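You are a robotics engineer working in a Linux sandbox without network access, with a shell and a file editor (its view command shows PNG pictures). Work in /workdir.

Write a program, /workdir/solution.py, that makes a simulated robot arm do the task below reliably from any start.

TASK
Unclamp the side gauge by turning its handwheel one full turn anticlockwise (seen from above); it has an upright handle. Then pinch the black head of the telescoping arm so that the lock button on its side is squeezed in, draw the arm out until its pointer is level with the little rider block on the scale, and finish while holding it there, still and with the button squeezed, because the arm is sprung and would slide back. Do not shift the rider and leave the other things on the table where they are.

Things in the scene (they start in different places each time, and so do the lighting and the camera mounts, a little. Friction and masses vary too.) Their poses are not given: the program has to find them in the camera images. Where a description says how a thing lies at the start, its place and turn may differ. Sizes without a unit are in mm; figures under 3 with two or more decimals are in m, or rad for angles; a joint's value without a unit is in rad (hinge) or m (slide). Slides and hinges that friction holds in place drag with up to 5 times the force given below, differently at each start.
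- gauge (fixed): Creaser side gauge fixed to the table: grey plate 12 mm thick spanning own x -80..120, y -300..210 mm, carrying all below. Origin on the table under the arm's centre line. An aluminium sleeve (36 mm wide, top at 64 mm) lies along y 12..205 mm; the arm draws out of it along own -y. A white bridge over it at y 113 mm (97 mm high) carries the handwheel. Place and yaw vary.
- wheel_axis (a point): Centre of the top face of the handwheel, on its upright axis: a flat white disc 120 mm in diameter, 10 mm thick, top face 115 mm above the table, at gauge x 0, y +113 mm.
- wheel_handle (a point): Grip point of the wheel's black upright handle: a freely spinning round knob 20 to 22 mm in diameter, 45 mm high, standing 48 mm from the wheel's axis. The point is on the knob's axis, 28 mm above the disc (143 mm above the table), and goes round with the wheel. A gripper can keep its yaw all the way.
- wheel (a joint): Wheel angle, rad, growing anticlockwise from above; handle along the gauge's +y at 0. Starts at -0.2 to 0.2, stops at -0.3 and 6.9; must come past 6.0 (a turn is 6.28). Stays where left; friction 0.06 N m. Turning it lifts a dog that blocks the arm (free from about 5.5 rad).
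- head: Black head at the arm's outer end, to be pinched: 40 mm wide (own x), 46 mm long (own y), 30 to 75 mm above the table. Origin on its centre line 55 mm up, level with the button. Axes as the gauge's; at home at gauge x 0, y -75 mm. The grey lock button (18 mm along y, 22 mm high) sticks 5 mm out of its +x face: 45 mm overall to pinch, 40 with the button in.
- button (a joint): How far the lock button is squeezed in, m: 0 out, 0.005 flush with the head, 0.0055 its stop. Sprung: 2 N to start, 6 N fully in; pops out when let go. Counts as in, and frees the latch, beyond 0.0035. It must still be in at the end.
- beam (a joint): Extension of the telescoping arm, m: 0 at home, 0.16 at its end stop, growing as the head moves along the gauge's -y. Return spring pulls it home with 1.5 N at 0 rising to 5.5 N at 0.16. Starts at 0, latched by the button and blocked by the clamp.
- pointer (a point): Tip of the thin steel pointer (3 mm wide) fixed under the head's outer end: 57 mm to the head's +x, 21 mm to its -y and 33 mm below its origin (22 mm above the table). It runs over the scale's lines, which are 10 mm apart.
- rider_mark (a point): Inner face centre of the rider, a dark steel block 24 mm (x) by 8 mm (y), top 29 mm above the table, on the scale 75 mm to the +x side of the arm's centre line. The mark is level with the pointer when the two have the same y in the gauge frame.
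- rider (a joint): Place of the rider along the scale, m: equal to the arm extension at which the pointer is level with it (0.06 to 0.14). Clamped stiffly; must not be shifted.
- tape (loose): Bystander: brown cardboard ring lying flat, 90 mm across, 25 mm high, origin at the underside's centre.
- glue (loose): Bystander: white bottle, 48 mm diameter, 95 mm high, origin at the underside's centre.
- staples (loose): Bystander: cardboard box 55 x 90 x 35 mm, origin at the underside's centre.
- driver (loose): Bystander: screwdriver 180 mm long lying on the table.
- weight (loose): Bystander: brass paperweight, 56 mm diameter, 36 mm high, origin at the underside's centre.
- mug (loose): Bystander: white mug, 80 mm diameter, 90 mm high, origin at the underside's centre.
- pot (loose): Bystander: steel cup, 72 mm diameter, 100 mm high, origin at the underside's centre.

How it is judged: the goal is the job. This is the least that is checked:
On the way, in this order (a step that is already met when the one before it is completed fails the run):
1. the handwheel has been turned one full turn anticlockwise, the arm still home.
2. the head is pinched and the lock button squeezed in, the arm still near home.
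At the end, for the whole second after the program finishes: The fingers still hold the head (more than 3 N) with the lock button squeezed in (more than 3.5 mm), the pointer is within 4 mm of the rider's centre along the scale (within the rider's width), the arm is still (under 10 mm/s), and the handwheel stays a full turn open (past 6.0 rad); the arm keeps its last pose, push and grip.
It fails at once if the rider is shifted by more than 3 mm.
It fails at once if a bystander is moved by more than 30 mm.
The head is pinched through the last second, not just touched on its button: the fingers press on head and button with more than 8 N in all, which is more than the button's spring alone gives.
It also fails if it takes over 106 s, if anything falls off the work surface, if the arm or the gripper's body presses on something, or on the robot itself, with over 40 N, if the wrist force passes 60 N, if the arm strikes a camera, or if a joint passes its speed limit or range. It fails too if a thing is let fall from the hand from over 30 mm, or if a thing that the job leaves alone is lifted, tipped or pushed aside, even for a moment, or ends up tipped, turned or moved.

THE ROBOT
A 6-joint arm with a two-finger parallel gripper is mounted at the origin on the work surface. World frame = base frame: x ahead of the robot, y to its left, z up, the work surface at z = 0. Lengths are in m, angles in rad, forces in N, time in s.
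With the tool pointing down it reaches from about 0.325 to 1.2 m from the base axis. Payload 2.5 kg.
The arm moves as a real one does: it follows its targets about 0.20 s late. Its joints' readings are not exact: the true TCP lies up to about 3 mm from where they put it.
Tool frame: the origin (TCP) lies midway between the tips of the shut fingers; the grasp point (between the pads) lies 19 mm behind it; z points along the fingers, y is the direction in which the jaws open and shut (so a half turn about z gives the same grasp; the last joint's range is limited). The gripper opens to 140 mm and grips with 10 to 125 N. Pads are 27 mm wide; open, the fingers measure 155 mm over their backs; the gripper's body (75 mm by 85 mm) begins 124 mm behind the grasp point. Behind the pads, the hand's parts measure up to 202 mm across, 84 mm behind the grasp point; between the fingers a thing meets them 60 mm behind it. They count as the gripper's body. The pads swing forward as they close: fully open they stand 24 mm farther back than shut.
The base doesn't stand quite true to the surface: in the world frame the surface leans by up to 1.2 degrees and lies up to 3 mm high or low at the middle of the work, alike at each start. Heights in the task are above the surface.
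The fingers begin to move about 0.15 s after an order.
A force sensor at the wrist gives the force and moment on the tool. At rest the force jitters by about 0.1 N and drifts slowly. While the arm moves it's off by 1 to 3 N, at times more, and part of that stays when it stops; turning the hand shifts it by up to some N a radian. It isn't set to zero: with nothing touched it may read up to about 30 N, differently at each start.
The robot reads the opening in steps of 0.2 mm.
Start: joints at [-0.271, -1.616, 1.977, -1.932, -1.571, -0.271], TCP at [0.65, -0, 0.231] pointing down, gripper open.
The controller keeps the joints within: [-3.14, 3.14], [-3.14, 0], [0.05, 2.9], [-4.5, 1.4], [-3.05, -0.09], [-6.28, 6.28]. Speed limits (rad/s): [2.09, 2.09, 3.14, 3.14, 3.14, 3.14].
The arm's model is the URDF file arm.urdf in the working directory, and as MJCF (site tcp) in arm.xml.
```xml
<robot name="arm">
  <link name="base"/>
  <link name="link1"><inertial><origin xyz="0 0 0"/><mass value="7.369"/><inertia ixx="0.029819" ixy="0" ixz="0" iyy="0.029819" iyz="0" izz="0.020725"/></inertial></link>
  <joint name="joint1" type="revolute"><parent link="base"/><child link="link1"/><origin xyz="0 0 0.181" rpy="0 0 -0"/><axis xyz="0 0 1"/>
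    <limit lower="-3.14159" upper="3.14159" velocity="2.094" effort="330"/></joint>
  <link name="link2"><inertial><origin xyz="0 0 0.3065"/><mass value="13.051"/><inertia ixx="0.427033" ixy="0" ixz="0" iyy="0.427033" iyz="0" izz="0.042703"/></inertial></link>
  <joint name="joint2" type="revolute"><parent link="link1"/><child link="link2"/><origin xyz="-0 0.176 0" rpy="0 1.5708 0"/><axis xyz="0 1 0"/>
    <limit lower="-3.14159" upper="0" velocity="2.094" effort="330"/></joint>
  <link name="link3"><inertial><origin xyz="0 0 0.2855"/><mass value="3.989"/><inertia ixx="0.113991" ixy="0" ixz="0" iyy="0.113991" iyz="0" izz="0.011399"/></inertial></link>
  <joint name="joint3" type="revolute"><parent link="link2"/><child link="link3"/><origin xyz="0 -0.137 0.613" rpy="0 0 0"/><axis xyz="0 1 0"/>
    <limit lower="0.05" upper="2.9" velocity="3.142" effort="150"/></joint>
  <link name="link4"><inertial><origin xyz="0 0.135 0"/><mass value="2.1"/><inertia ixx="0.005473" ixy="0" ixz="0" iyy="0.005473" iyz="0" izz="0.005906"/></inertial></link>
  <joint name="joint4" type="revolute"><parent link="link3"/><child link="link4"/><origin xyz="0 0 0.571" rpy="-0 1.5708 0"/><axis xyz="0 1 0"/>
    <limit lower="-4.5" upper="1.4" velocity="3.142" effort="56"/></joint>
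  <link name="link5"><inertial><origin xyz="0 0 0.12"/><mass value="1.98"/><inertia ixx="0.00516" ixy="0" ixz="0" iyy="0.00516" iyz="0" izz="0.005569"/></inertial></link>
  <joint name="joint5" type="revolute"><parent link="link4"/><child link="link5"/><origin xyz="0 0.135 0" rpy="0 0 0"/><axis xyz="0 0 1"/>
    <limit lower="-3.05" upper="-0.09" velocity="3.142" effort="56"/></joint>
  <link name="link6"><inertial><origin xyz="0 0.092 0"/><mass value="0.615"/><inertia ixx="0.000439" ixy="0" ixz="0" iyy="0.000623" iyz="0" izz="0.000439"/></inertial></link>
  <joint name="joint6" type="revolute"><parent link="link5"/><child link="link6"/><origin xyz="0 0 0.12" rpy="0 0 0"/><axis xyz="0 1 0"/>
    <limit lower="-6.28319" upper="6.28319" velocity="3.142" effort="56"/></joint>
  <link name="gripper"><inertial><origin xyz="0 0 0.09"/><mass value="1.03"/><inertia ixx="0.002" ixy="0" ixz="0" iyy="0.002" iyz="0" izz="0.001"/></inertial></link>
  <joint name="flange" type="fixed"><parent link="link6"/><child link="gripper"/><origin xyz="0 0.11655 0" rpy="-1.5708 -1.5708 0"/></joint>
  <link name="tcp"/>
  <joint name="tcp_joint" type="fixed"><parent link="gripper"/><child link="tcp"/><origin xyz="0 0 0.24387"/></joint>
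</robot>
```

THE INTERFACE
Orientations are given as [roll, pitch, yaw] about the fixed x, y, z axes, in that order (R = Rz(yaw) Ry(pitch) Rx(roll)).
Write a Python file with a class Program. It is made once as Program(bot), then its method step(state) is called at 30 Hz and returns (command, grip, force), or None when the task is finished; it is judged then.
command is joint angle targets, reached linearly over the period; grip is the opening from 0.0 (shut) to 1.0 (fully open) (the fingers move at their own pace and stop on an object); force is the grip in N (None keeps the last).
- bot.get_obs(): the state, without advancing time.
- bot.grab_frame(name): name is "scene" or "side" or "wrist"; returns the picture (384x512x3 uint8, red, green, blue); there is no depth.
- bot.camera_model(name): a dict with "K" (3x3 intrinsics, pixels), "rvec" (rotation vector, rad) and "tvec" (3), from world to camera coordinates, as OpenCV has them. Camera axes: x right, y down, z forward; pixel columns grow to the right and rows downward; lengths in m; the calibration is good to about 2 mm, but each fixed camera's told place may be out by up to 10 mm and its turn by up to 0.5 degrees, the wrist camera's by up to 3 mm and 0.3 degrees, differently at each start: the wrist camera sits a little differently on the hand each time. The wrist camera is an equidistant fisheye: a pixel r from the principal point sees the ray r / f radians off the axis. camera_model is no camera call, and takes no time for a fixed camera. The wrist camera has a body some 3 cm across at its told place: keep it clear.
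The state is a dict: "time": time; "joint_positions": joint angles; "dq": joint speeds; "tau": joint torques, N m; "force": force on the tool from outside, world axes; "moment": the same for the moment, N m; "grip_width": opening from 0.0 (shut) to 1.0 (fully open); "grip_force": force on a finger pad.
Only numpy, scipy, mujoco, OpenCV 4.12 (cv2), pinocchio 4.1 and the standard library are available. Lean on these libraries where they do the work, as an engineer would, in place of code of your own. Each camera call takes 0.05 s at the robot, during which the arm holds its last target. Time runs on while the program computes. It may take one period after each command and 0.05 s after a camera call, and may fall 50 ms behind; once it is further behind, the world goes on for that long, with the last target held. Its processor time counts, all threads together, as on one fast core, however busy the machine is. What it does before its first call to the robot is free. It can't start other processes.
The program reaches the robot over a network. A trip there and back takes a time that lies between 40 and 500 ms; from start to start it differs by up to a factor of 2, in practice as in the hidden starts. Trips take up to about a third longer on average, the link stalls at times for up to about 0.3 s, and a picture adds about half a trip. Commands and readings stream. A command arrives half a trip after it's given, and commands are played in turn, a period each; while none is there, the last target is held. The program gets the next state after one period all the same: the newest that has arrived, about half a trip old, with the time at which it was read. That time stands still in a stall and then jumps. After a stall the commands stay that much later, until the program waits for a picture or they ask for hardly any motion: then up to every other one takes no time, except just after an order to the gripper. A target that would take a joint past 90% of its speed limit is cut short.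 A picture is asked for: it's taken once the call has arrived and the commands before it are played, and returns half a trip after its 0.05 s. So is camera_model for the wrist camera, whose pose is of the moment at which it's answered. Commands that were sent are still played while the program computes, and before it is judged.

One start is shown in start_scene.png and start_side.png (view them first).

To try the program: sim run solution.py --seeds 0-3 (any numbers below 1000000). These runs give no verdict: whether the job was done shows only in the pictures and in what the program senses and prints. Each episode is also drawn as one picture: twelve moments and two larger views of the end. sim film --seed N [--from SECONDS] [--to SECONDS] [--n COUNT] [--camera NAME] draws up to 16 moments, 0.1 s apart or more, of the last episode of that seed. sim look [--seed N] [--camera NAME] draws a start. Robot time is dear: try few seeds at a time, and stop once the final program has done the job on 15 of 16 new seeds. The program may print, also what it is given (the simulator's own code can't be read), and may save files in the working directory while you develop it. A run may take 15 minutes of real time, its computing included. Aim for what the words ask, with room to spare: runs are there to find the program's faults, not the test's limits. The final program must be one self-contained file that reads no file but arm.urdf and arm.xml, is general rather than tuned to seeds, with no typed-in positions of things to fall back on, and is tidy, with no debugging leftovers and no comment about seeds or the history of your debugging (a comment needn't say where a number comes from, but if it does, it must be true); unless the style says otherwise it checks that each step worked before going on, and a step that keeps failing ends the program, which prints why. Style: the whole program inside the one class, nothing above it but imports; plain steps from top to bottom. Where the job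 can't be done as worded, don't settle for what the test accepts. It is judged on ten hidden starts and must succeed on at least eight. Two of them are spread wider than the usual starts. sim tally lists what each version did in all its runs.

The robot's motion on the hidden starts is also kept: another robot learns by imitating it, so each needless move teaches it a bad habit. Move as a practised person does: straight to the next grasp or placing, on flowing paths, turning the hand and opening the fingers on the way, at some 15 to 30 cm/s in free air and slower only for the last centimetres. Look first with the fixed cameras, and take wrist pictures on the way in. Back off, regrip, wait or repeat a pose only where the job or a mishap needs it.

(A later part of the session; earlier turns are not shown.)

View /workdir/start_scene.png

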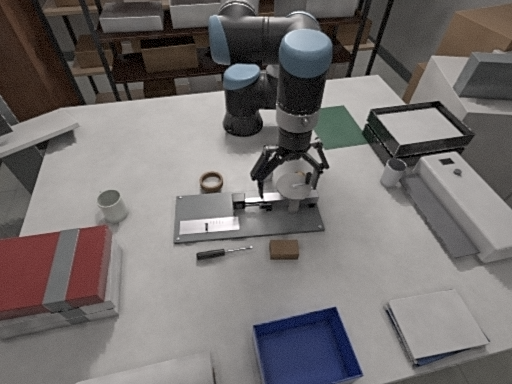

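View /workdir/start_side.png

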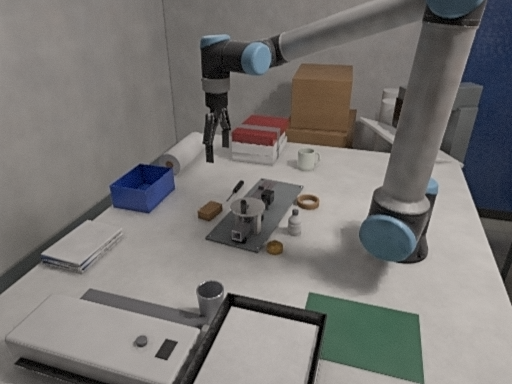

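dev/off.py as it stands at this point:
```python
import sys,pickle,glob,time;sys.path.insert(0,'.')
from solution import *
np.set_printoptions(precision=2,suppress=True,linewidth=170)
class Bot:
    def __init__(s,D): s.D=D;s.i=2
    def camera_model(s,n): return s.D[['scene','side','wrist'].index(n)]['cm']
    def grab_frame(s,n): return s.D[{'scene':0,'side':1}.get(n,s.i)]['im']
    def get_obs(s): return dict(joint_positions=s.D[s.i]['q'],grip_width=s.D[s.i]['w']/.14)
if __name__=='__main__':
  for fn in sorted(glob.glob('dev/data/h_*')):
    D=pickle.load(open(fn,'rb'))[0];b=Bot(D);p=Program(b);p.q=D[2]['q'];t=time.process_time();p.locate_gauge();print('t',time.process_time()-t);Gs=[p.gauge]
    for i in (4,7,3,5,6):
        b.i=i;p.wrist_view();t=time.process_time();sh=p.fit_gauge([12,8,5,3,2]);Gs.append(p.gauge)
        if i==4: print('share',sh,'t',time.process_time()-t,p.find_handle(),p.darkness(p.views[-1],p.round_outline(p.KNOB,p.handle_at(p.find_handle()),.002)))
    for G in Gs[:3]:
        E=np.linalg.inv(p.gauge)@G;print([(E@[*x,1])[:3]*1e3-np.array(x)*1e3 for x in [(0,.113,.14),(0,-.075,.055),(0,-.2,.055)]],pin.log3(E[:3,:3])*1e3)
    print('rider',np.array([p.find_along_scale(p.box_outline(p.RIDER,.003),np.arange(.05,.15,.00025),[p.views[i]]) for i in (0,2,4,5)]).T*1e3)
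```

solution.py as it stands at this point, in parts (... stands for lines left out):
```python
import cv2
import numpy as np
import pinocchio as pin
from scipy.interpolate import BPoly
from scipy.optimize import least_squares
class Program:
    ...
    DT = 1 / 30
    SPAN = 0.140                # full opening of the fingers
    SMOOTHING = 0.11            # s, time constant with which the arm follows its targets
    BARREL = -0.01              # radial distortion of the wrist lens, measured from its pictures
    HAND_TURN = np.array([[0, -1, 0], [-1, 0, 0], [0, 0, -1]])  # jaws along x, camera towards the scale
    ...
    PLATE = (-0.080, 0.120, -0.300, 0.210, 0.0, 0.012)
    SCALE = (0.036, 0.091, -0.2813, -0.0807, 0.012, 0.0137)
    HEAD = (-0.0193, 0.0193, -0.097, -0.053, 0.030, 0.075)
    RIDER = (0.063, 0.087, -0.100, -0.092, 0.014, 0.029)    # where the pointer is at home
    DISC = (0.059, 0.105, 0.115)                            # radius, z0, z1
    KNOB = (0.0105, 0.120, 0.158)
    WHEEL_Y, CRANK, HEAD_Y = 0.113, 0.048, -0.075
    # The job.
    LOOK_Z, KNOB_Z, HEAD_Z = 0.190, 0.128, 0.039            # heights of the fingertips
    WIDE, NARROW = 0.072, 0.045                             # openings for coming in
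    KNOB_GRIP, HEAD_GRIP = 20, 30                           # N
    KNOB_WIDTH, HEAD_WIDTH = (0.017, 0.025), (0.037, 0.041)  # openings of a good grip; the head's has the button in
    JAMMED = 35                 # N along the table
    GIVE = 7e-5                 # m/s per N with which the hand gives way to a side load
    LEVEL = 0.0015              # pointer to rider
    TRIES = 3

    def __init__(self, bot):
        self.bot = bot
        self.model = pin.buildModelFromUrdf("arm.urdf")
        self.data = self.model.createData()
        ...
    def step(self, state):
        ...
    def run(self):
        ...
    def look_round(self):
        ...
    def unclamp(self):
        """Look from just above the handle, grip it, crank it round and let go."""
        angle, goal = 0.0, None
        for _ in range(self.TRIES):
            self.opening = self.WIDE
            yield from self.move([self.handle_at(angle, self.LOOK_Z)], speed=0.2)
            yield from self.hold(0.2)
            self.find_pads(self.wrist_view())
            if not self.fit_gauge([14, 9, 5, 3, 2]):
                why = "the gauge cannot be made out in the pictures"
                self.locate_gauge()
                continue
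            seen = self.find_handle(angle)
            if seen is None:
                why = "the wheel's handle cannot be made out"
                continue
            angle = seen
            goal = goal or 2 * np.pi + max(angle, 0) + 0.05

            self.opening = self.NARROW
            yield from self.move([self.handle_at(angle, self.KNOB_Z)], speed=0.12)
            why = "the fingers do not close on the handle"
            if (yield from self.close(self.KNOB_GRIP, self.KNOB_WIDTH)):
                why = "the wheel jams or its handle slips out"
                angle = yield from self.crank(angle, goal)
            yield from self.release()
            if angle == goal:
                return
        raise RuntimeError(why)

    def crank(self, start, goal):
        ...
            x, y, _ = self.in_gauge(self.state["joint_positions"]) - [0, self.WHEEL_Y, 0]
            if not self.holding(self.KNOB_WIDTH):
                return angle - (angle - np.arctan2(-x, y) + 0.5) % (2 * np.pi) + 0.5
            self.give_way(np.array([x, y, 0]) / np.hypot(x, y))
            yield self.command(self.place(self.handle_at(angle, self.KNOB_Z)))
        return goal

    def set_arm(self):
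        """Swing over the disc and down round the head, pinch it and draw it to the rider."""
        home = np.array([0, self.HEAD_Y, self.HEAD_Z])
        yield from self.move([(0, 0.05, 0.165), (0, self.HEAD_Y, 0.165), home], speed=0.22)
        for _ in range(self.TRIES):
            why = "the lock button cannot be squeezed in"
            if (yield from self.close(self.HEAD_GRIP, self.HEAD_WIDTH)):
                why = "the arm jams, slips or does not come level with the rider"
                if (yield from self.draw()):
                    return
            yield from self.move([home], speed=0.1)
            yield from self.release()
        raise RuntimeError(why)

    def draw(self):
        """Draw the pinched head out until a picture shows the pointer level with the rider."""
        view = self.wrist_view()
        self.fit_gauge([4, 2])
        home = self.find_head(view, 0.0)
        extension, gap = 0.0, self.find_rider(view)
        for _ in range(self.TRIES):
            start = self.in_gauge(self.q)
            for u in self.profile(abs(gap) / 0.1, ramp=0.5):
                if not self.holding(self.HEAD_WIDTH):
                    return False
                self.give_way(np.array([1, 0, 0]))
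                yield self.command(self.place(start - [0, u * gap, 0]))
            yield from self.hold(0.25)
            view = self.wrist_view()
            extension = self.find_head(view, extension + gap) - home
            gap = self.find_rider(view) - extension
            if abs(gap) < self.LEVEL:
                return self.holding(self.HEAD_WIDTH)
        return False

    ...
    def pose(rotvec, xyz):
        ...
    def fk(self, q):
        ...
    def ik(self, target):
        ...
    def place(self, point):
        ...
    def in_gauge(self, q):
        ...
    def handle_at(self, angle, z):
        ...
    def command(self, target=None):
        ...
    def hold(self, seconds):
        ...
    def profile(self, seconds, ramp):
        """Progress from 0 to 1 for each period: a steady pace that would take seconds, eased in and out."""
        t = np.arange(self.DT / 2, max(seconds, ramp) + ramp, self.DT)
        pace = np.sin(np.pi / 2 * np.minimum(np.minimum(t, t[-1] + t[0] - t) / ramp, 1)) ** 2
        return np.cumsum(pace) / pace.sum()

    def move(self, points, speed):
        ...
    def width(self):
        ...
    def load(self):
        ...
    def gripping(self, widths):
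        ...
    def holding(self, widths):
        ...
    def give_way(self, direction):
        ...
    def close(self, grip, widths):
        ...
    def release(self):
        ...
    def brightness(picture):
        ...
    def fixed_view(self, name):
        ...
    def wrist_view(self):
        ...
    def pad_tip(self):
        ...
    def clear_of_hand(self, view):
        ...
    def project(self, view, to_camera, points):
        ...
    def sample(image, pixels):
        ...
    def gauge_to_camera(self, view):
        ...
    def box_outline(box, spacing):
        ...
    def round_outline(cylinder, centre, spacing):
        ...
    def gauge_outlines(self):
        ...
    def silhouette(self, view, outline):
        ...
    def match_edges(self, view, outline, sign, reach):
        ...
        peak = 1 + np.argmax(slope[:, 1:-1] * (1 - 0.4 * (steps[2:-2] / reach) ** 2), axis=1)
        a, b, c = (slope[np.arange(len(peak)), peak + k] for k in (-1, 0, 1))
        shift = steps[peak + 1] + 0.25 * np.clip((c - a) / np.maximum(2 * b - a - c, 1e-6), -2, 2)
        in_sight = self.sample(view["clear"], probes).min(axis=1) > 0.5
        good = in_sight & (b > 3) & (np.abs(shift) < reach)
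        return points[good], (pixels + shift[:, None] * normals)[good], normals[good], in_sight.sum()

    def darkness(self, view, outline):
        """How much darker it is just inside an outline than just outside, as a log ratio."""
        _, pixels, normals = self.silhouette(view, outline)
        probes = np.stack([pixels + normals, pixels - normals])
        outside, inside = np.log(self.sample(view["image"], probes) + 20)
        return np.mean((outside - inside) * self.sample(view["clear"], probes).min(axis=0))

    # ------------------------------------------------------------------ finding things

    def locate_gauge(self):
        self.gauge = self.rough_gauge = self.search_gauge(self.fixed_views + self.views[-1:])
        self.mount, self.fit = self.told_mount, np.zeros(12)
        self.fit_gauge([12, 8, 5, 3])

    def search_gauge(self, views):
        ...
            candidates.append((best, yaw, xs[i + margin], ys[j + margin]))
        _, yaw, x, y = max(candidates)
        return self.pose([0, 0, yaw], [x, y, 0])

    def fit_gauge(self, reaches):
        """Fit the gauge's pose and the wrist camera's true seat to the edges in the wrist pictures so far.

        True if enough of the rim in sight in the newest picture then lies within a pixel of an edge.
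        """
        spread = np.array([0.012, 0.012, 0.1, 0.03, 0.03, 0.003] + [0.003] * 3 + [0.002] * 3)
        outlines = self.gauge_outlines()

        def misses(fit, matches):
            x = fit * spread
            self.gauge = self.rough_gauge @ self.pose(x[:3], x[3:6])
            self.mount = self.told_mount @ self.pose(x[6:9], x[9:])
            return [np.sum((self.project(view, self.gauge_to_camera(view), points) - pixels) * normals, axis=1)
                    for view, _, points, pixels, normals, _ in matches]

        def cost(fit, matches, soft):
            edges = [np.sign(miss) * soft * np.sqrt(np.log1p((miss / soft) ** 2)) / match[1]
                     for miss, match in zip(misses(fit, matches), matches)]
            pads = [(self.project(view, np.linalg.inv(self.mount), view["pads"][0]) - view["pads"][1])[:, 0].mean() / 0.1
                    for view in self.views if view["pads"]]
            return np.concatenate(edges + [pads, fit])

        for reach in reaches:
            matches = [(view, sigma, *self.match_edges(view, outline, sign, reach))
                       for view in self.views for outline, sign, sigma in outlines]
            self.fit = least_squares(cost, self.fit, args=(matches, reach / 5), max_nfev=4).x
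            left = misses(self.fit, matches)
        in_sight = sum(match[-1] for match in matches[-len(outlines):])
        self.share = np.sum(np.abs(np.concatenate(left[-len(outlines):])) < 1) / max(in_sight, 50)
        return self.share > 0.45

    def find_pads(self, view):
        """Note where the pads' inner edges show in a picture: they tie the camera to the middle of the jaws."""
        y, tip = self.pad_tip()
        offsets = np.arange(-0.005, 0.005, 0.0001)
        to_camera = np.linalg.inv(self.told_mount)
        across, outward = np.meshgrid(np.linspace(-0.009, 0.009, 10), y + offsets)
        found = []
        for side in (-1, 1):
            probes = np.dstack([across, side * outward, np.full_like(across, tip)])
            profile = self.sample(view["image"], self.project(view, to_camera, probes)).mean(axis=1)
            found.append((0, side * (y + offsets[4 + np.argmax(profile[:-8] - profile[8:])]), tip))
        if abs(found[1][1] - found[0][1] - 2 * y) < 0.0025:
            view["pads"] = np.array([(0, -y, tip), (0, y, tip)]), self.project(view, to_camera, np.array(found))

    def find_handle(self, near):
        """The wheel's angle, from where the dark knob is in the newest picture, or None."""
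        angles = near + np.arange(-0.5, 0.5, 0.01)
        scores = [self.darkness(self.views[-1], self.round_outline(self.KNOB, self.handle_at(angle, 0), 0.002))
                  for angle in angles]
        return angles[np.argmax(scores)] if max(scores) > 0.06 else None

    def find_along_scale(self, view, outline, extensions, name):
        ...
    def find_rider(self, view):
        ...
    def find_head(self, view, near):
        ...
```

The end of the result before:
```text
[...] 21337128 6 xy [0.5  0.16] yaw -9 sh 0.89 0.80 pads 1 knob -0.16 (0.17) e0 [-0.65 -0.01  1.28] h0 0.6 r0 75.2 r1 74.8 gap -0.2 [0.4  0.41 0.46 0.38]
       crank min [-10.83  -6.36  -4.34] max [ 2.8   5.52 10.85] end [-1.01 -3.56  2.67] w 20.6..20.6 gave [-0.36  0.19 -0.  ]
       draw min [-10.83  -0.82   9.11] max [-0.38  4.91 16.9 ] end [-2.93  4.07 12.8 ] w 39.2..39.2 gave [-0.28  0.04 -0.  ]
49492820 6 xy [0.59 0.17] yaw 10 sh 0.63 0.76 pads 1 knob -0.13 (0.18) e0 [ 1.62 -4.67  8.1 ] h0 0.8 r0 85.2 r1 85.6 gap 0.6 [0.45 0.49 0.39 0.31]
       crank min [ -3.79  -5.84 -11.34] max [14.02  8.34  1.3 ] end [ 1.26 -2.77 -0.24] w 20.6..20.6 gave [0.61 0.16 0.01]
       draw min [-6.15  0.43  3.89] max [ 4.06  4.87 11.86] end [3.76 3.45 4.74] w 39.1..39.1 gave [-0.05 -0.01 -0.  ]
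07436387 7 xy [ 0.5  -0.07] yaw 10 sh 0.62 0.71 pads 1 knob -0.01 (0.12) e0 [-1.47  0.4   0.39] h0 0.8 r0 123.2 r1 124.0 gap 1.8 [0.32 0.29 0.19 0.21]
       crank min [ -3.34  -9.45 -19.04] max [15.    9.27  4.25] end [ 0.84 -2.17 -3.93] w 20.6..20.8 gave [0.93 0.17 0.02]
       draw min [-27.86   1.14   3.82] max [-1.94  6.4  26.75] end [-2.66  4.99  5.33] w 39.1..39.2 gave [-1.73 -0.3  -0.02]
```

```bash
cd /workdir; cat > dev/rid.py <<'E'
import sys;sys.path.insert(0,'dev')
from off import *
rows=[]
for fn in sorted(glob.glob('dev/data/r_*'))[-int(sys.argv[1]):]:
    D,L=pickle.load(open(fn,'rb'))[:2];b=Bot(D);p=Program(b);p.q=D[2]['q'];p.look_round()
    b.i=3;v=p.wrist_view();p.find_pads(v);p.fit_gauge([14,9,5,3,2])
    b.i=4;v2=p.wrist_view();p.fit_gauge([4,2]);r0=p.find_rider(v2)
    b.i=len(D)-1;v3=p.wrist_view();o=[]
    for v,i,s,z in ((v2,4,0,.0235),(v2,4,r0,.029),(v3,-1,r0,.029),(v3,-1,r0,.0235)):
        X,Y=np.meshgrid(np.arange(.095,.025,-.0002),-.096-s+np.arange(-.015,.015,.0002))
        im=cv2.remap(D[i]['im'],p.project(v,p.gauge_to_camera(v),np.dstack([X,Y,X*0+z])).astype('f4'),None,cv2.INTER_CUBIC)
        im=cv2.normalize(im,None,0,255,cv2.NORM_MINMAX)
        for y in (55,75,95): im[y,::6]=(255,0,0)
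        o.append(im)
    rows.append(np.hstack(o))
cv2.imwrite('dev/o.png',np.vstack(rows)[...,::-1])
E
python dev/rid.py 6
```

View /workdir/dev/o.png

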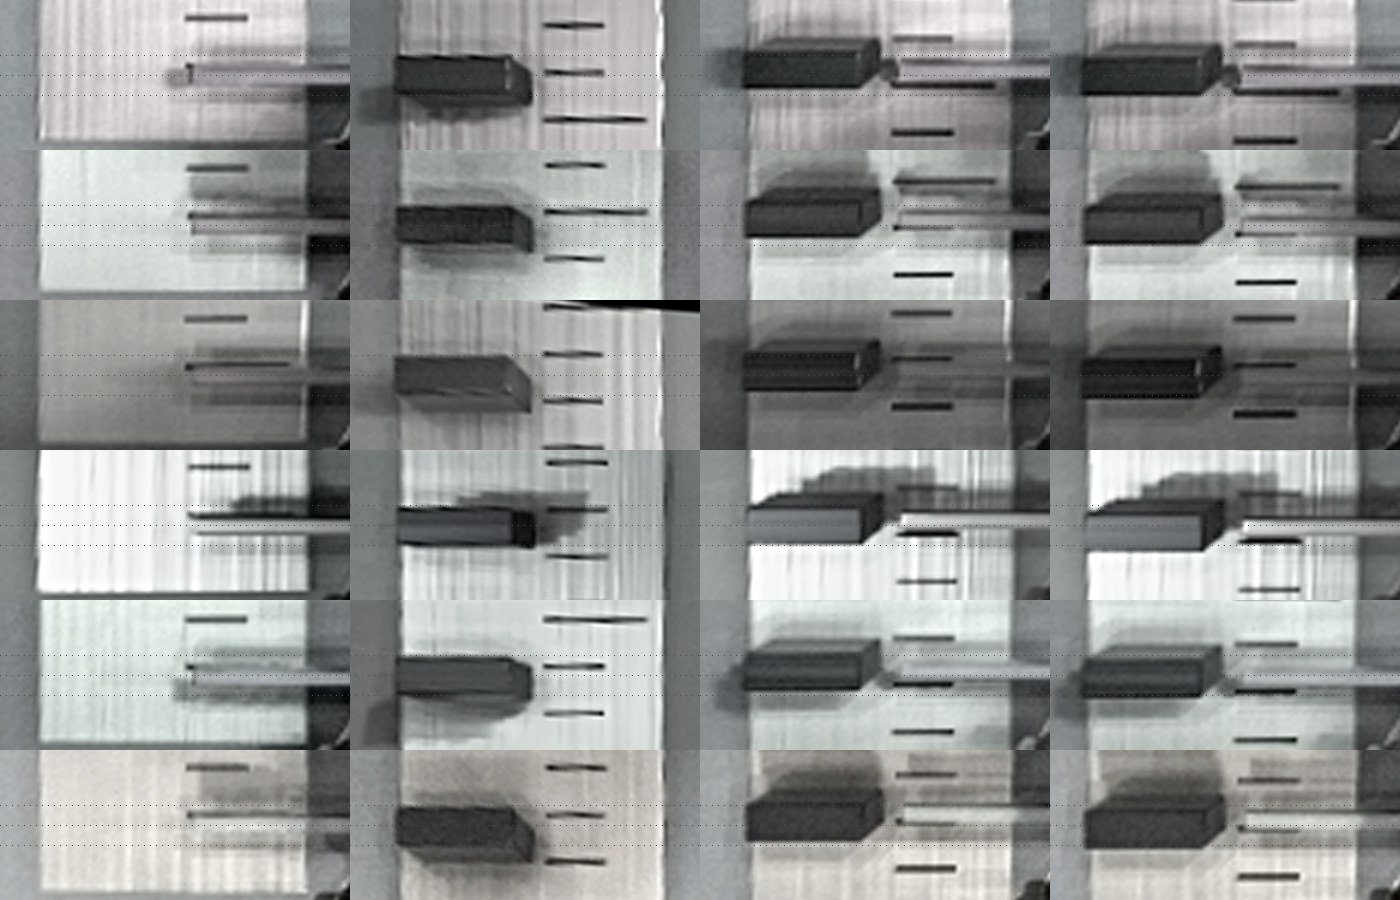

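```bash
cd /workdir; python - <<'E'
s=open('solution.py').read()
def rep(a,b):
    global s
    assert s.count(a)==1,a
    s=s.replace(a,b)
rep("matches = [(view, sigma, *self","matches = [(view, sigma * (1 if view is self.views[-1] else self.OLD), *self")
rep("    TRIES = 3\n","    TRIES = 3\n    OLD = 1\n")
open('solution.py','w').write(s)
E
cat > dev/gt.py <<'E'
import sys;sys.path.insert(0,'dev')
from off import *
for fn in sorted(glob.glob('dev/data/r_*'))[-int(sys.argv[1]):]:
    D,L=pickle.load(open(fn,'rb'))[:2];p=Program(None)
    I=[i for i,l in enumerate(L) if 'crank' in l[2]];f0=L[I[0]-10][0]['force'];G=L[I[0]][4];Gi=np.linalg.inv(G)
    P=np.array([(Gi@p.fk(L[i][0]['joint_positions']))[:3,3] for i in I])[:,:2]-[0,.113];F=np.array([Gi[:3,:3]@(L[i][0]['force']-f0) for i in I])[:,:2]
    r=np.linalg.norm(P,axis=1);n=P/r[:,None];c=np.linalg.lstsq(np.c_[n,r*0+1],r+(F*n).sum(1)/40e3,rcond=None)[0]
    W=G@[c[0],.113+c[1],.143,1]
    I=[i for i,l in enumerate(L) if 'draw' in l[2]];f0=L[I[0]-10][0]['force'];s=L[I[2]][0]
    Hd=p.fk(s['joint_positions'])@[0,0,-.016,1]+np.r_[(s['force']-f0)*[1,1,0]/40e3,0]
    out=[]
    for old in (1,2,4,10):
        b=Bot(D);p=Program(b);p.OLD=old;p.q=D[2]['q'];p.look_round()
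        b.i=3;v=p.wrist_view();p.find_pads(v);p.fit_gauge([14,9,5,3,2]);Gi=np.linalg.inv(p.gauge);o=[(Gi@W)[0],(Gi@W)[1]-.113,(Gi@Hd)[0]]
        b.i=4;v=p.wrist_view();p.fit_gauge([5,3,2]);o+=[(np.linalg.inv(p.gauge)@Hd)[0]];out.append(np.round(np.array(o)*1e3,1))
    print('R %.1f'%(c[2]*1e3),*out)
E
python dev/gt.py 6
```

```text
R 48.0 [0.7 0.2 0.1 0.6] [ 0.1  0.4 -0.   0.4] [ 0.1  0.6 -0.   0.4] [ 0.1  0.9 -3.8  0.5]
R 48.0 [0.5 0.  1.2 0.6] [0.2 0.4 1.1 0.5] [0.1 1.1 0.7 0.5] [ 0.1  3.1 -0.   0.7]
R 48.0 [0.5 0.  0.7 0.7] [0.4 0.1 0.6 0.8] [0.4 0.4 0.6 1. ] [0.3 0.9 0.2 1.3]
R 48.0 [-0.2  0.1 -0.6 -0.3] [-0.3  0.  -0.5 -0.3] [-0.3 -0.1 -0.3 -0.1] [-0.3 -0.5 -0.2  0.1]
R 48.0 [1.  0.  0.6 0.9] [0.8 0.1 0.6 0.9] [0.8 0.2 1.  1. ] [0.9 0.2 1.3 1. ]
R 48.0 [ 1.  -0.1 -0.9  0.3] [-0.2 -0.1 -0.1  0.2] [-0.2  0.4  0.2  0.3] [-0.2  0.6  0.1  0.5]
```

```bash
cd /workdir; python - <<'E'
s=open('solution.py').read()
def rep(a,b):
    global s
    assert s.count(a)==1,a
    s=s.replace(a,b)
def between(a,b,new):
    global s
    i=s.index(a);j=s.index(b,i) if b else len(s);s=s[:i]+new+s[j:]
rep("else self.OLD)","else 2)");rep("    OLD = 1\n","")
rep("        True if enough of the rim","        The newest picture counts most, because the joints' errors change from pose to pose.\n        True if enough of the rim")
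rep("LEVEL = 0.0015 ","LEVEL = 0.002  ")
between("    def set_arm","        for _ in range(self.TRIES):\n            start = self.in_gauge",'''    def set_arm(self):
        """Swing over the disc and down round the head, centre on it, pinch it and draw it to the rider."""
        home = (0, self.HEAD_Y, self.HEAD_Z)
        yield from self.move([(0, 0.05, 0.165), (0, self.HEAD_Y, 0.165), home], speed=0.22)
        for _ in range(self.TRIES):
            yield from self.hold(0.2)
            view = self.wrist_view()
            self.find_pads(view)
            self.fit_gauge([5, 3, 2])
            rider, head = self.find_rider(view), self.find_head(view, 0.0)

            self.opening, self.grip = 0.0, self.HEAD_GRIP
            yield from self.move([home], speed=0.1)
            why = "the lock button cannot be squeezed in"
            if (yield from self.close(self.HEAD_GRIP, self.HEAD_WIDTH)):
                why = "the arm jams, slips or does not come level with the rider"
                if (yield from self.draw(rider, head)):
                    return
                yield from self.move([home], speed=0.1)
            yield from self.release()
        raise RuntimeError(why)

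    def draw(self, gap, head_at_home):
        """Draw the pinched head out by gap, and on until a picture shows the pointer level with the rider."""
        extension = 0.0
''')
rep("extension + gap) - home","extension + gap) - head_at_home")
rep('''        t = np.arange(self.DT / 2, max''','''        ramp = np.clip(np.sqrt(seconds * ramp), 0.1, ramp)
        t = np.arange(self.DT / 2, max''')
open('solution.py','w').write(s)
s=open('dev/ev.py').read()
s=s.replace("p.fit_gauge([4,2])","p.find_pads(v2);p.fit_gauge([5,3,2]);s2=p.share").replace("'e0',e0,","'s2 %.2f'%s2,v2['pads'] is not None,'e0',e0,")
open('dev/ev.py','w').write(s)
E
cat solution.py dev/wrap.py > dev/logged.py; sim run dev/logged.py --seeds 9-16 | grep -v -e drawn -e pkl -e printed; python dev/ev.py 8
```

```text
seed 9: ran (17.84 s, 0.66 s of it while the program computed)
  peaks (forces smoothed over 0.04 s; joint_speed as a share of its limit): {'wrist_N': 12.87, 'joint_speed': 0.44}
    Done: holding the arm with its pointer at the rider.
seed 10: ran (17.36 s, 0.67 s of it while the program computed)
  peaks (forces smoothed over 0.04 s; joint_speed as a share of its limit): {'wrist_N': 15.32, 'joint_speed': 0.58}
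    Done: holding the arm with its pointer at the rider.
seed 11: ran (17.6 s, 0.64 s of it while the program computed)
  peaks (forces smoothed over 0.04 s; joint_speed as a share of its limit): {'wrist_N': 18.48, 'joint_speed': 0.51}
    Done: holding the arm with its pointer at the rider.
seed 12: ran (16.83 s, 0.68 s of it while the program computed)
  peaks (forces smoothed over 0.04 s; joint_speed as a share of its limit): {'wrist_N': 19.1, 'joint_speed': 0.54}
    Done: holding the arm with its pointer at the rider.
seed 13: ran (16.03 s, 0.64 s of it while the program computed)
  peaks (forces smoothed over 0.04 s; joint_speed as a share of its limit): {'wrist_N': 17.53, 'joint_speed': 0.54}
    Done: holding the arm with its pointer at the rider.
seed 14: ran (17.62 s, 0.62 s of it while the program computed)
  peaks (forces smoothed over 0.04 s; joint_speed as a share of its limit): {'wrist_N': 14.48, 'joint_speed': 0.44}
    Done: holding the arm with its pointer at the rider.
seed 15: ran (16.87 s, 0.69 s of it while the program computed)
  peaks (forces smoothed over 0.04 s; joint_speed as a share of its limit): {'wrist_N': 17.4, 'joint_speed': 0.52}
    Done: holding the arm with its pointer at the rider.
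seed 16: ran (16.67 s, 0.66 s of it while the program computed)
  peaks (forces smoothed over 0.04 s; joint_speed as a share of its limit): {'wrist_N': 19.15, 'joint_speed': 0.51}
    Done: holding the arm with its pointer at the rider.
8 run
83703786 6 xy [ 0.63 -0.01] yaw -11 sh 0.77 0.87 pads 1 knob 0.14 (0.17) s2 0.86 True e0 [ 0.65  0.91 -0.48] h0 -4.8 r0 75.6 r1 76.0 gap -5.0 [0.14 0.2  0.28 0.23]
       crank min [-6.12 -4.86 -1.66] max [3.78 4.21 8.66] end [ 2.39 -2.06 -0.26] w 20.6..20.6 gave [-0.16  0.06 -0.  ]
       draw min [-7.99  0.76  8.25] max [-0.51  4.9  14.6 ] end [-1.53  2.49  8.72] w 39.1..39.2 gave [-0.25  0.05 -0.  ]
38499946 6 xy [ 0.5  -0.07] yaw 10 sh 0.62 0.93 pads 1 knob 0.02 (0.15) s2 0.79 True e0 [-2.67  0.36  1.27] h0 0.4 r0 123.2 r1 124.0 gap -0.0 [0.24 0.34 0.19 0.2 ]
       crank min [-8.21 -6.41 -1.97] max [6.46 5.33 7.94] end [-0.32 -4.58 -1.02] w 20.8..20.8 gave [-0.14  0.06 -0.  ]
       draw min [-4.52  1.37  8.66] max [-0.43  6.41 12.93] end [-1.94  4.94 12.54] w 39.1..39.1 gave [-0.12 -0.02 -0.  ]
62302684 6 xy [0.63 0.07] yaw -12 sh 0.56 0.76 pads 1 knob 0.19 (0.13) s2 0.77 True e0 [-4.28  5.52 -1.76] h0 0.4 r0 106.8 r1 108.0 gap 1.0 [0.27 0.35 0.23 0.33]
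       crank min [-7.37 -6.53 -4.05] max [4.76 5.01 8.79] end [ 1.79 -2.37 -0.15] w 20.6..20.6 gave [-0.14  0.04 -0.  ]
       draw min [-6.02  0.32  2.43] max [ 2.93  5.45 12.75] end [1.   4.34 3.5 ] w 39.2..39.2 gave [-0.15  0.03 -0.  ]
15301716 6 xy [0.51 0.12] yaw -16 sh 0.64 0.74 pads 1 knob -0.13 (0.21) s2 0.83 True e0 [-1.94 -3.35  3.3 ] h0 0.4 r0 130.4 r1 130.8 gap 0.2 [0.3  0.35 0.28 0.32]
       crank min [-4.73 -4.51 -4.01] max [6.08 5.73 6.35] end [ 1.34 -1.57  1.6 ] w 20.6..20.6 gave [0.13 0.03 0.  ]
       draw min [-11.    -1.65   9.88] max [-0.43  6.13 23.86] end [-1.3   4.38 17.8 ] w 39.2..39.2 gave [-0.12  0.04 -0.  ]
19224539 6 xy [ 0.54 -0.04] yaw -8 sh 0.67 0.94 pads 1 knob 0.11 (0.26) s2 0.83 True e0 [-3.25 -0.72 -2.19] h0 0.6 r0 104.0 r1 104.0 gap -0.2 [0.37 0.43 0.28 0.23]
       crank min [-7.33 -5.46 -8.28] max [9.03 9.71 7.81] end [ 1.77 -3.48  0.6 ] w 20.6..20.6 gave [ 0.11  0.08 -0.  ]
       draw min [-7.68  1.38  4.41] max [ 2.8   5.65 14.88] end [1.29 4.29 4.51] w 39.1..39.2 gave [-0.23  0.03 -0.  ]
19171245 6 xy [ 0.5  -0.07] yaw 12 sh 0.72 0.78 pads 0 knob 0.23 (0.13) s2 0.71 False e0 [-0.61 -0.08  1.  ] h0 0.6 r0 120.8 r1 120.8 gap -0.8 [0.2  0.27 0.24 0.26]
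       crank min [-5.86 -5.32 -3.79] max [ 8.55  7.6  10.34] end [ 1.12 -5.09 -2.92] w 20.6..20.6 gave [ 0.13  0.2  -0.  ]
       draw min [0.52 0.63 5.74] max [ 4.64  4.91 13.76] end [ 2.36  3.81 13.43] w 39.1..39.1 gave [0.03 0.01 0.  ]
72806088 6 xy [ 0.53 -0.09] yaw -5 sh 0.72 0.91 pads 1 knob 0.11 (0.08) s2 0.84 True e0 [-3.86  0.1  -0.62] h0 0.6 r0 123.6 r1 123.6 gap 0.0 [0.15 0.23 0.4  0.24]
       crank min [-6.23 -4.6  -9.46] max [11.46  5.87  6.46] end [ 1.04 -4.6  -1.16] w 20.6..20.6 gave [ 0.28 -0.    0.  ]
       draw min [-7.15  0.74  9.59] max [ 0.12  5.65 15.25] end [-0.53  4.86 11.23] w 39.1..39.2 gave [-0.21  0.02 -0.  ]
06747218 6 xy [ 0.5  -0.05] yaw -16 sh 0.77 0.80 pads 0 knob -0.13 (0.21) s2 0.66 False e0 [-2.33  3.8  -0.85] h0 0.8 r0 79.2 r1 79.6 gap -0.2 [0.29 0.39 0.21 0.29]
       crank min [-8.81 -6.11 -3.64] max [ 6.22  6.34 13.25] end [ 0.32 -5.54  1.36] w 20.6..20.6 gave [-0.26  0.13 -0.  ]
       draw min [-6.82  1.35  4.72] max [ 4.21  4.56 15.44] end [4.   3.8  5.39] w 39.1..39.1 gave [-0.18  0.05 -0.  ]
```

```bash
cd /workdir; cat > dev/v2.py <<'E'
import pickle,glob,cv2,numpy as np,sys
R=[]
for k in sys.argv[1:]:
    D=pickle.load(open(glob.glob(f'dev/data/r_*{k}.pkl')[0],'rb'))[0][3:6]
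    R.append(np.hstack([cv2.resize(x['im'][150:320,130:340,::-1],None,fx=2.6,fy=2.6,interpolation=cv2.INTER_CUBIC) for x in D]))
cv2.imwrite('dev/o.png',np.vstack(R))
E
python dev/v2.py 83703786 19171245 72806088 06747218
```

View /workdir/dev/o.png

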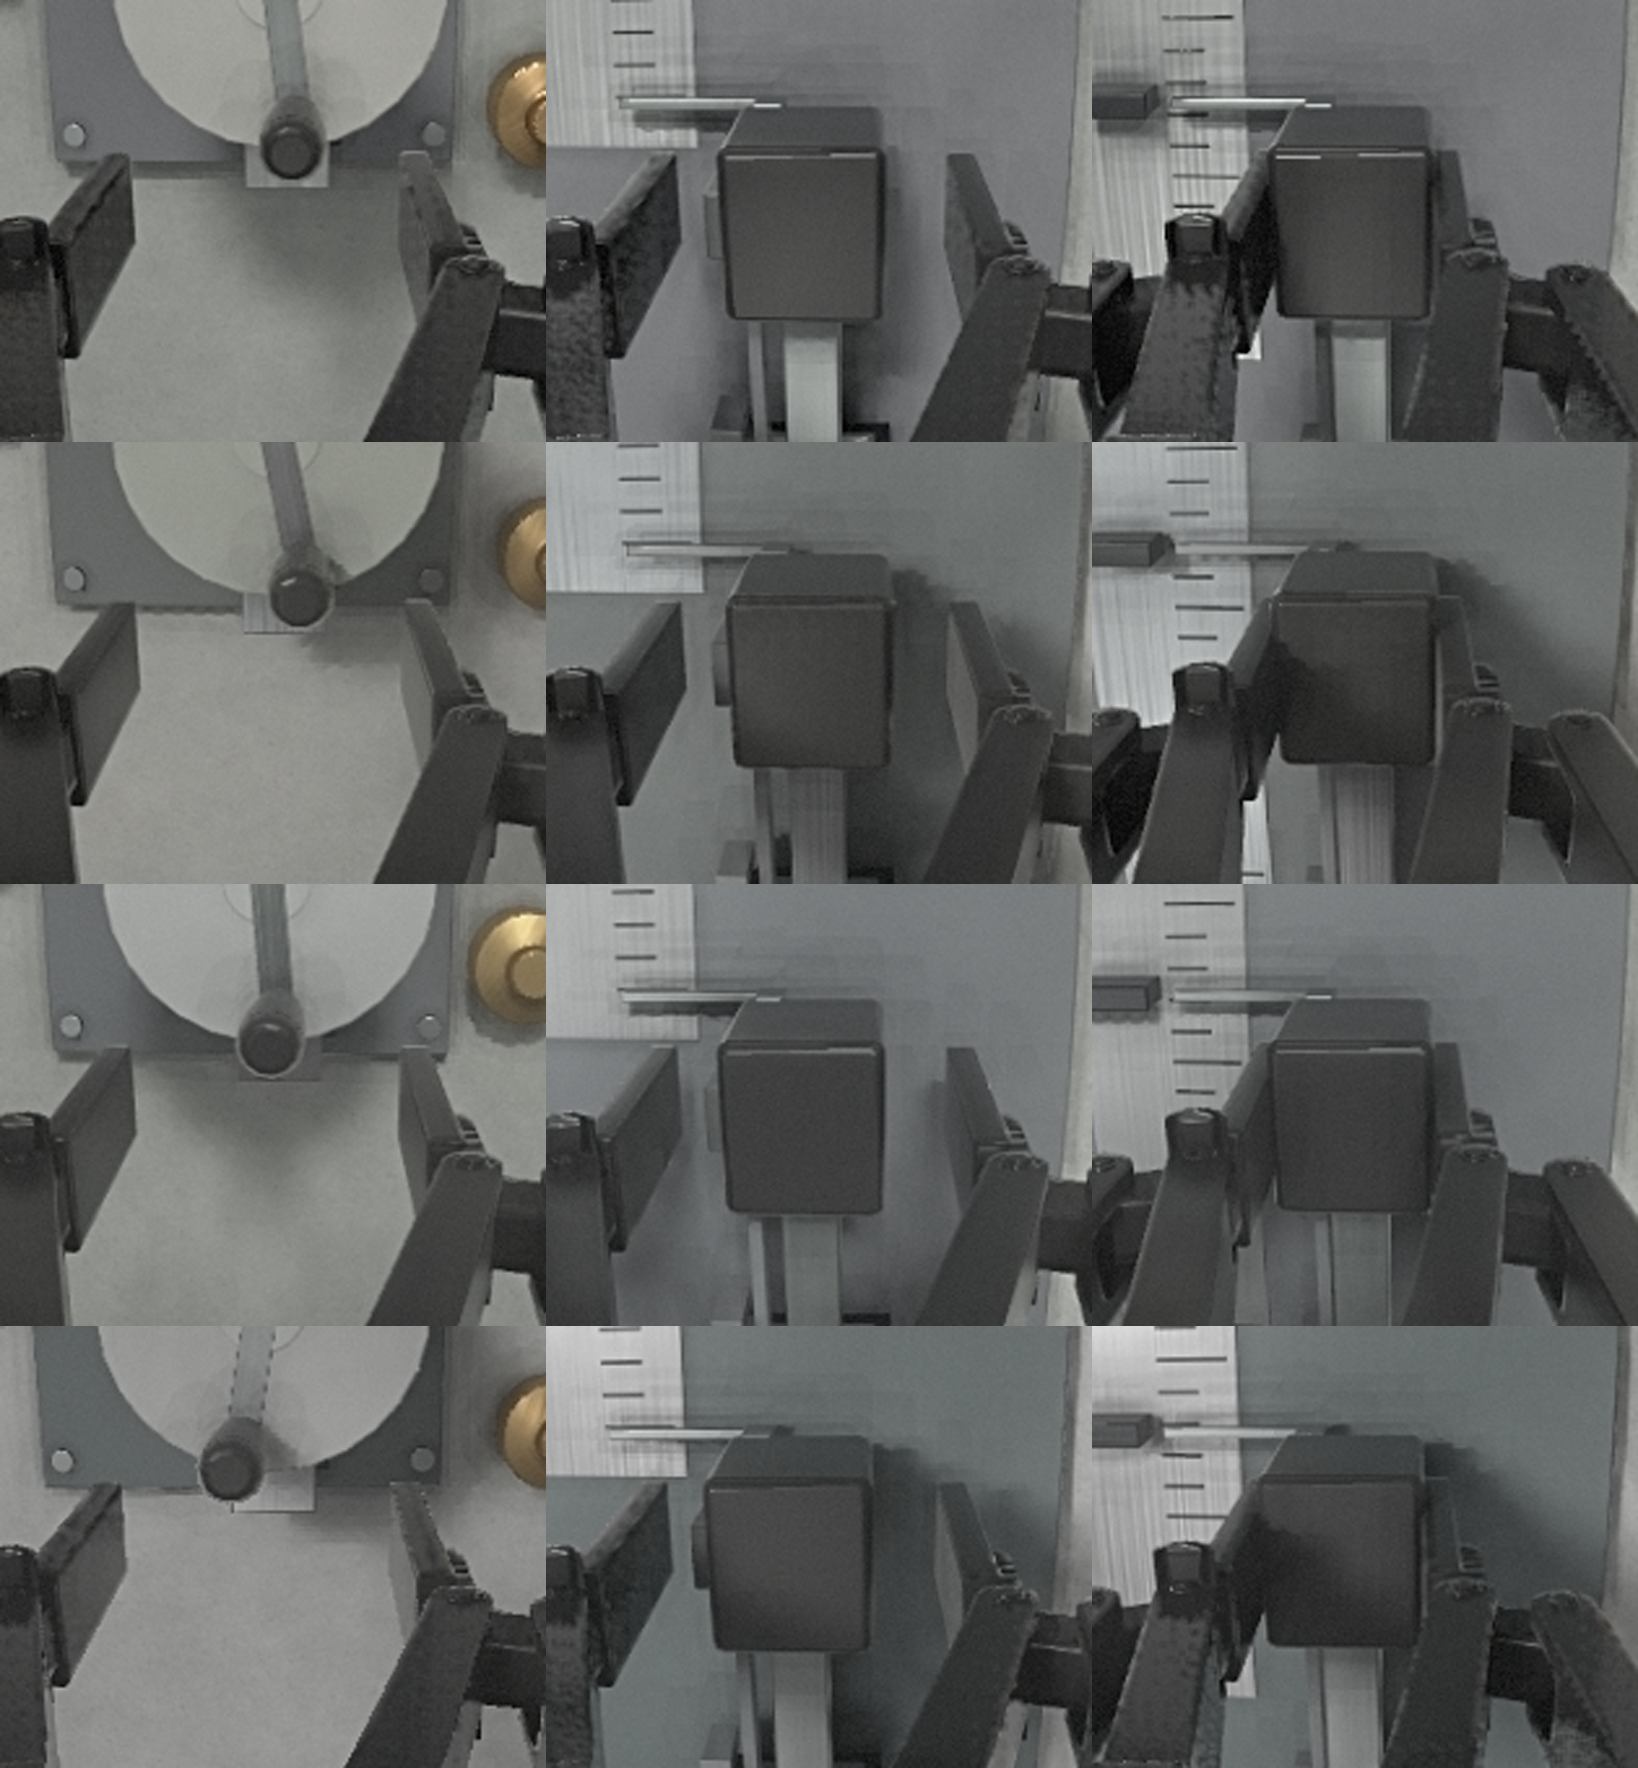

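```bash
cd /workdir; python - <<'E'
s=open('solution.py').read()
def rep(a,b):
    global s
    assert s.count(a)==1,a
    s=s.replace(a,b)
def between(a,b,new):
    global s
    i=s.index(a);j=s.index(b,i) if b else len(s);s=s[:i]+new+s[j:]
between("    def darkness","    # ------------------------------------------------------------------ finding",'''    def darkness(self, view, outline):
        """From -1 to 1, how steadily it is darker just inside an outline than just outside."""
        _, pixels, normals = self.silhouette(view, outline)
        probes = np.stack([pixels + normals, pixels - normals])
        outside, inside = np.log(self.sample(view["image"], probes) + 20)
        return np.mean(np.tanh((outside - inside) / self.SAT) * self.sample(view["clear"], probes).min(axis=0))

''')
rep("    TRIES = 3\n","    TRIES = 3\n    SAT = .2\n")
between("        found = []\n        for side in (-1, 1):","    def find_handle",'''        edges = []
        for side in (-1, 1):
            probes = np.dstack([across, side * outward, np.full_like(across, tip)])
            profile = self.sample(view["image"], self.project(view, to_camera, probes)).mean(axis=1)
            edges.append(np.maximum(profile[:-8] - profile[8:], 0))
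        offsets = offsets[4:-4]
        pairs = np.outer(*edges) * (np.abs(np.add.outer(offsets, offsets)) < 0.0015)
        left, right = np.unravel_index(np.argmax(pairs), pairs.shape)
        self.pd = edges[0][left], edges[1][right], offsets[left]*1e3, offsets[right]*1e3
        if min(edges[0][left], edges[1][right]) > 5:
            found = np.array([(0, -y - offsets[left], tip), (0, y + offsets[right], tip)])
            view["pads"] = np.array([(0, -y, tip), (0, y, tip)]), self.project(view, to_camera, found)

''')
open('solution.py','w').write(s)
E
cat > dev/mg.py <<'E'
import sys;sys.path.insert(0,'dev')
from off import *
def mg(xs,sc,w):
    sc=np.array(sc);i=sc.argmax();return [xs[i],sc[i],sc[abs(xs-xs[i])>w].max()]
res={}
for fn in sorted(glob.glob('dev/data/r_*'))[-int(sys.argv[1]):]:
    D,L=pickle.load(open(fn,'rb'))[:2];b=Bot(D);p=Program(b);p.q=D[2]['q'];p.look_round()
    b.i=3;v=p.wrist_view();p.find_pads(v);p.fit_gauge([14,9,5,3,2]);pd=p.pd
    A=np.arange(-.5,.5,.01)
    for K in [(0.0105,.12,.158),(0.0105,.158,.158),(0.0095,.159,.159),(0.0100,.156,.156),(0.0105,.15,.156)]:
        res.setdefault(('knob',K),[]).append(mg(A,[p.darkness(v,p.round_outline(K,p.handle_at(a,0),.002)) for a in A],.08))
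    b.i=4;v2=p.wrist_view()
    if D[4]['w']>.06: p.find_pads(v2);print(np.array(pd),np.array(p.pd))
    p.fit_gauge([5,3,2]);b.i=5;v3=p.wrist_view();r0=p.find_rider(v2)
    o=p.box_outline(p.HEAD,.002);X=np.arange(-12,12,.2);S=np.arange(50,150,.4)
    for sat in (.1,.2):
      p.SAT=sat
      for nm,e in (('back',o[o[:,4]>0]),('both',o[o[:,4]!=0])):
        for vv,n in ((v2,0),(v3,r0)): res.setdefault(('head',sat,nm),[]).append(mg(X,[p.darkness(vv,e-[0,n+x/1e3,0,0,0,0]) for x in X],2))
      for vv in (v2,v3): res.setdefault(('rider',sat),[]).append(np.array(mg(S,[p.darkness(vv,p.box_outline(p.RIDER,.003)-[0,x/1e3,0,0,0,0]) for x in S],2.5))-[r0*1e3,0,0])
for k,r in res.items():
    r=np.array(r);print(k,'min score %.2f worst ratio %.2f'%(r[:,1].min(),(r[:,2]/r[:,1]).max()));print('    ',r[:,0])
E
python dev/mg.py 14
```

```text
[38.69  5.51  0.8   0.3 ] [33.54 17.08  0.9   0.1 ]
[28.28 28.75 -1.3   1.8 ] [23.39 26.49 -1.4   1.9 ]
[36.23 30.8   1.7  -1.7 ] [ 9.81 23.54  2.1  -1.7 ]
[12.35 23.08 -1.2   1.4 ] [ 6.7  21.37 -1.    1.6 ]
[31.41 26.09 -1.6   2.3 ] [27.75 28.29 -1.6   2.4 ]
[34.71  2.87 -0.6   1.8 ] [20.86  1.79 -1.1   2.5 ]
[27.61 19.73  0.6   0.3 ] [18.25 10.34  0.6   0.3 ]
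[19.18  2.04  2.6  -1.2 ] [ 9.17  2.5   2.4  -1.  ]
('knob', (0.0105, 0.12, 0.158)) min score 0.22 worst ratio 0.95
     [ 0.16  0.01  0.01 -0.17 -0.15  0.    0.11  0.    0.13 -0.12  0.09  0.23  0.01 -0.14]
('knob', (0.0105, 0.158, 0.158)) min score 0.36 worst ratio 0.96
     [ 0.16  0.01 -0.02 -0.18 -0.15  0.    0.11  0.    0.16 -0.12  0.09  0.16  0.11 -0.15]
('knob', (0.0095, 0.159, 0.159)) min score 0.55 worst ratio 0.46
     [ 0.17  0.01 -0.04 -0.19 -0.15  0.    0.11  0.    0.15 -0.17  0.09  0.19  0.07 -0.15]
('knob', (0.01, 0.156, 0.156)) min score 0.70 worst ratio 0.37
     [ 0.16  0.   -0.04 -0.18 -0.15  0.    0.11  0.    0.14 -0.17  0.09  0.18  0.07 -0.15]
('knob', (0.0105, 0.15, 0.156)) min score 0.39 worst ratio 0.72
     [ 0.16  0.01 -0.04 -0.18 -0.15  0.    0.11  0.    0.15 -0.17  0.09  0.18  0.08 -0.15]
('head', 0.1, 'back') min score 0.37 worst ratio 0.91
     [ 1.4  1.2  1.8  0.6  1.6  1.   1.   0.8  1.4  0.2  1.6 -0.2  0.2  0.2 -0.2  1.   1.   1.   0.4  0.4 -0.   0.8  0.2  1.6  0.4  0.8  0.8  1.6]
('head', 0.1, 'both') min score 0.48 worst ratio 1.00
     [  0.6   0.2   2.  -12.    1.  -12.  -11.6  -0.2   0.4  -1.2   0.4  -1.   -0.4  -0.8  -0.2   0.4 -12.    0.4  -0.4  -0.6  -0.   -0.2  -0.    1.   -0.4  -0.   -0.2   0.4]
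('rider', 0.1) min score 0.86 worst ratio 0.99
     [-0.4  0.8  0.   0.4  0.4  0.   0.4  0.   0.4 -0.4  0.  -0.4  0.  -0.4  0.4  0.4  2.8  0.4  0.   0.   0.  -0.4  0.   0.   0.   0.   0.   0.4]
('head', 0.2, 'back') min score 0.31 worst ratio 0.89
     [ 1.4  1.2  1.6  0.6  1.6  0.8  1.   0.8  1.2 -0.2  1.4 -0.2  0.2  0.2 -0.   1.   0.6  1.   0.4  0.2 -0.   0.8  0.6  1.8  0.4  0.8  0.8  1.4]
('head', 0.2, 'both') min score 0.31 worst ratio 0.99
     [  0.8   0.4   1.6 -11.8 -11.6   0.2 -12.    0.2   0.4  -1.2   0.4  -1.   -0.6  -0.8  -0.2   0.4 -12.    0.4  -0.4  -0.6  -0.   -0.    0.2   1.   -0.4  -0.    0.2   0.6]
('rider', 0.2) min score 0.68 worst ratio 0.98
     [ 0.   0.8  0.   0.4  0.   0.   0.  -0.4  0.  -0.4  0.   0.   0.  -0.4  0.   0.4  0.   0.4  0.   0.   0.   0.   0.   0.4  0.   0.   0.   0.4]
```

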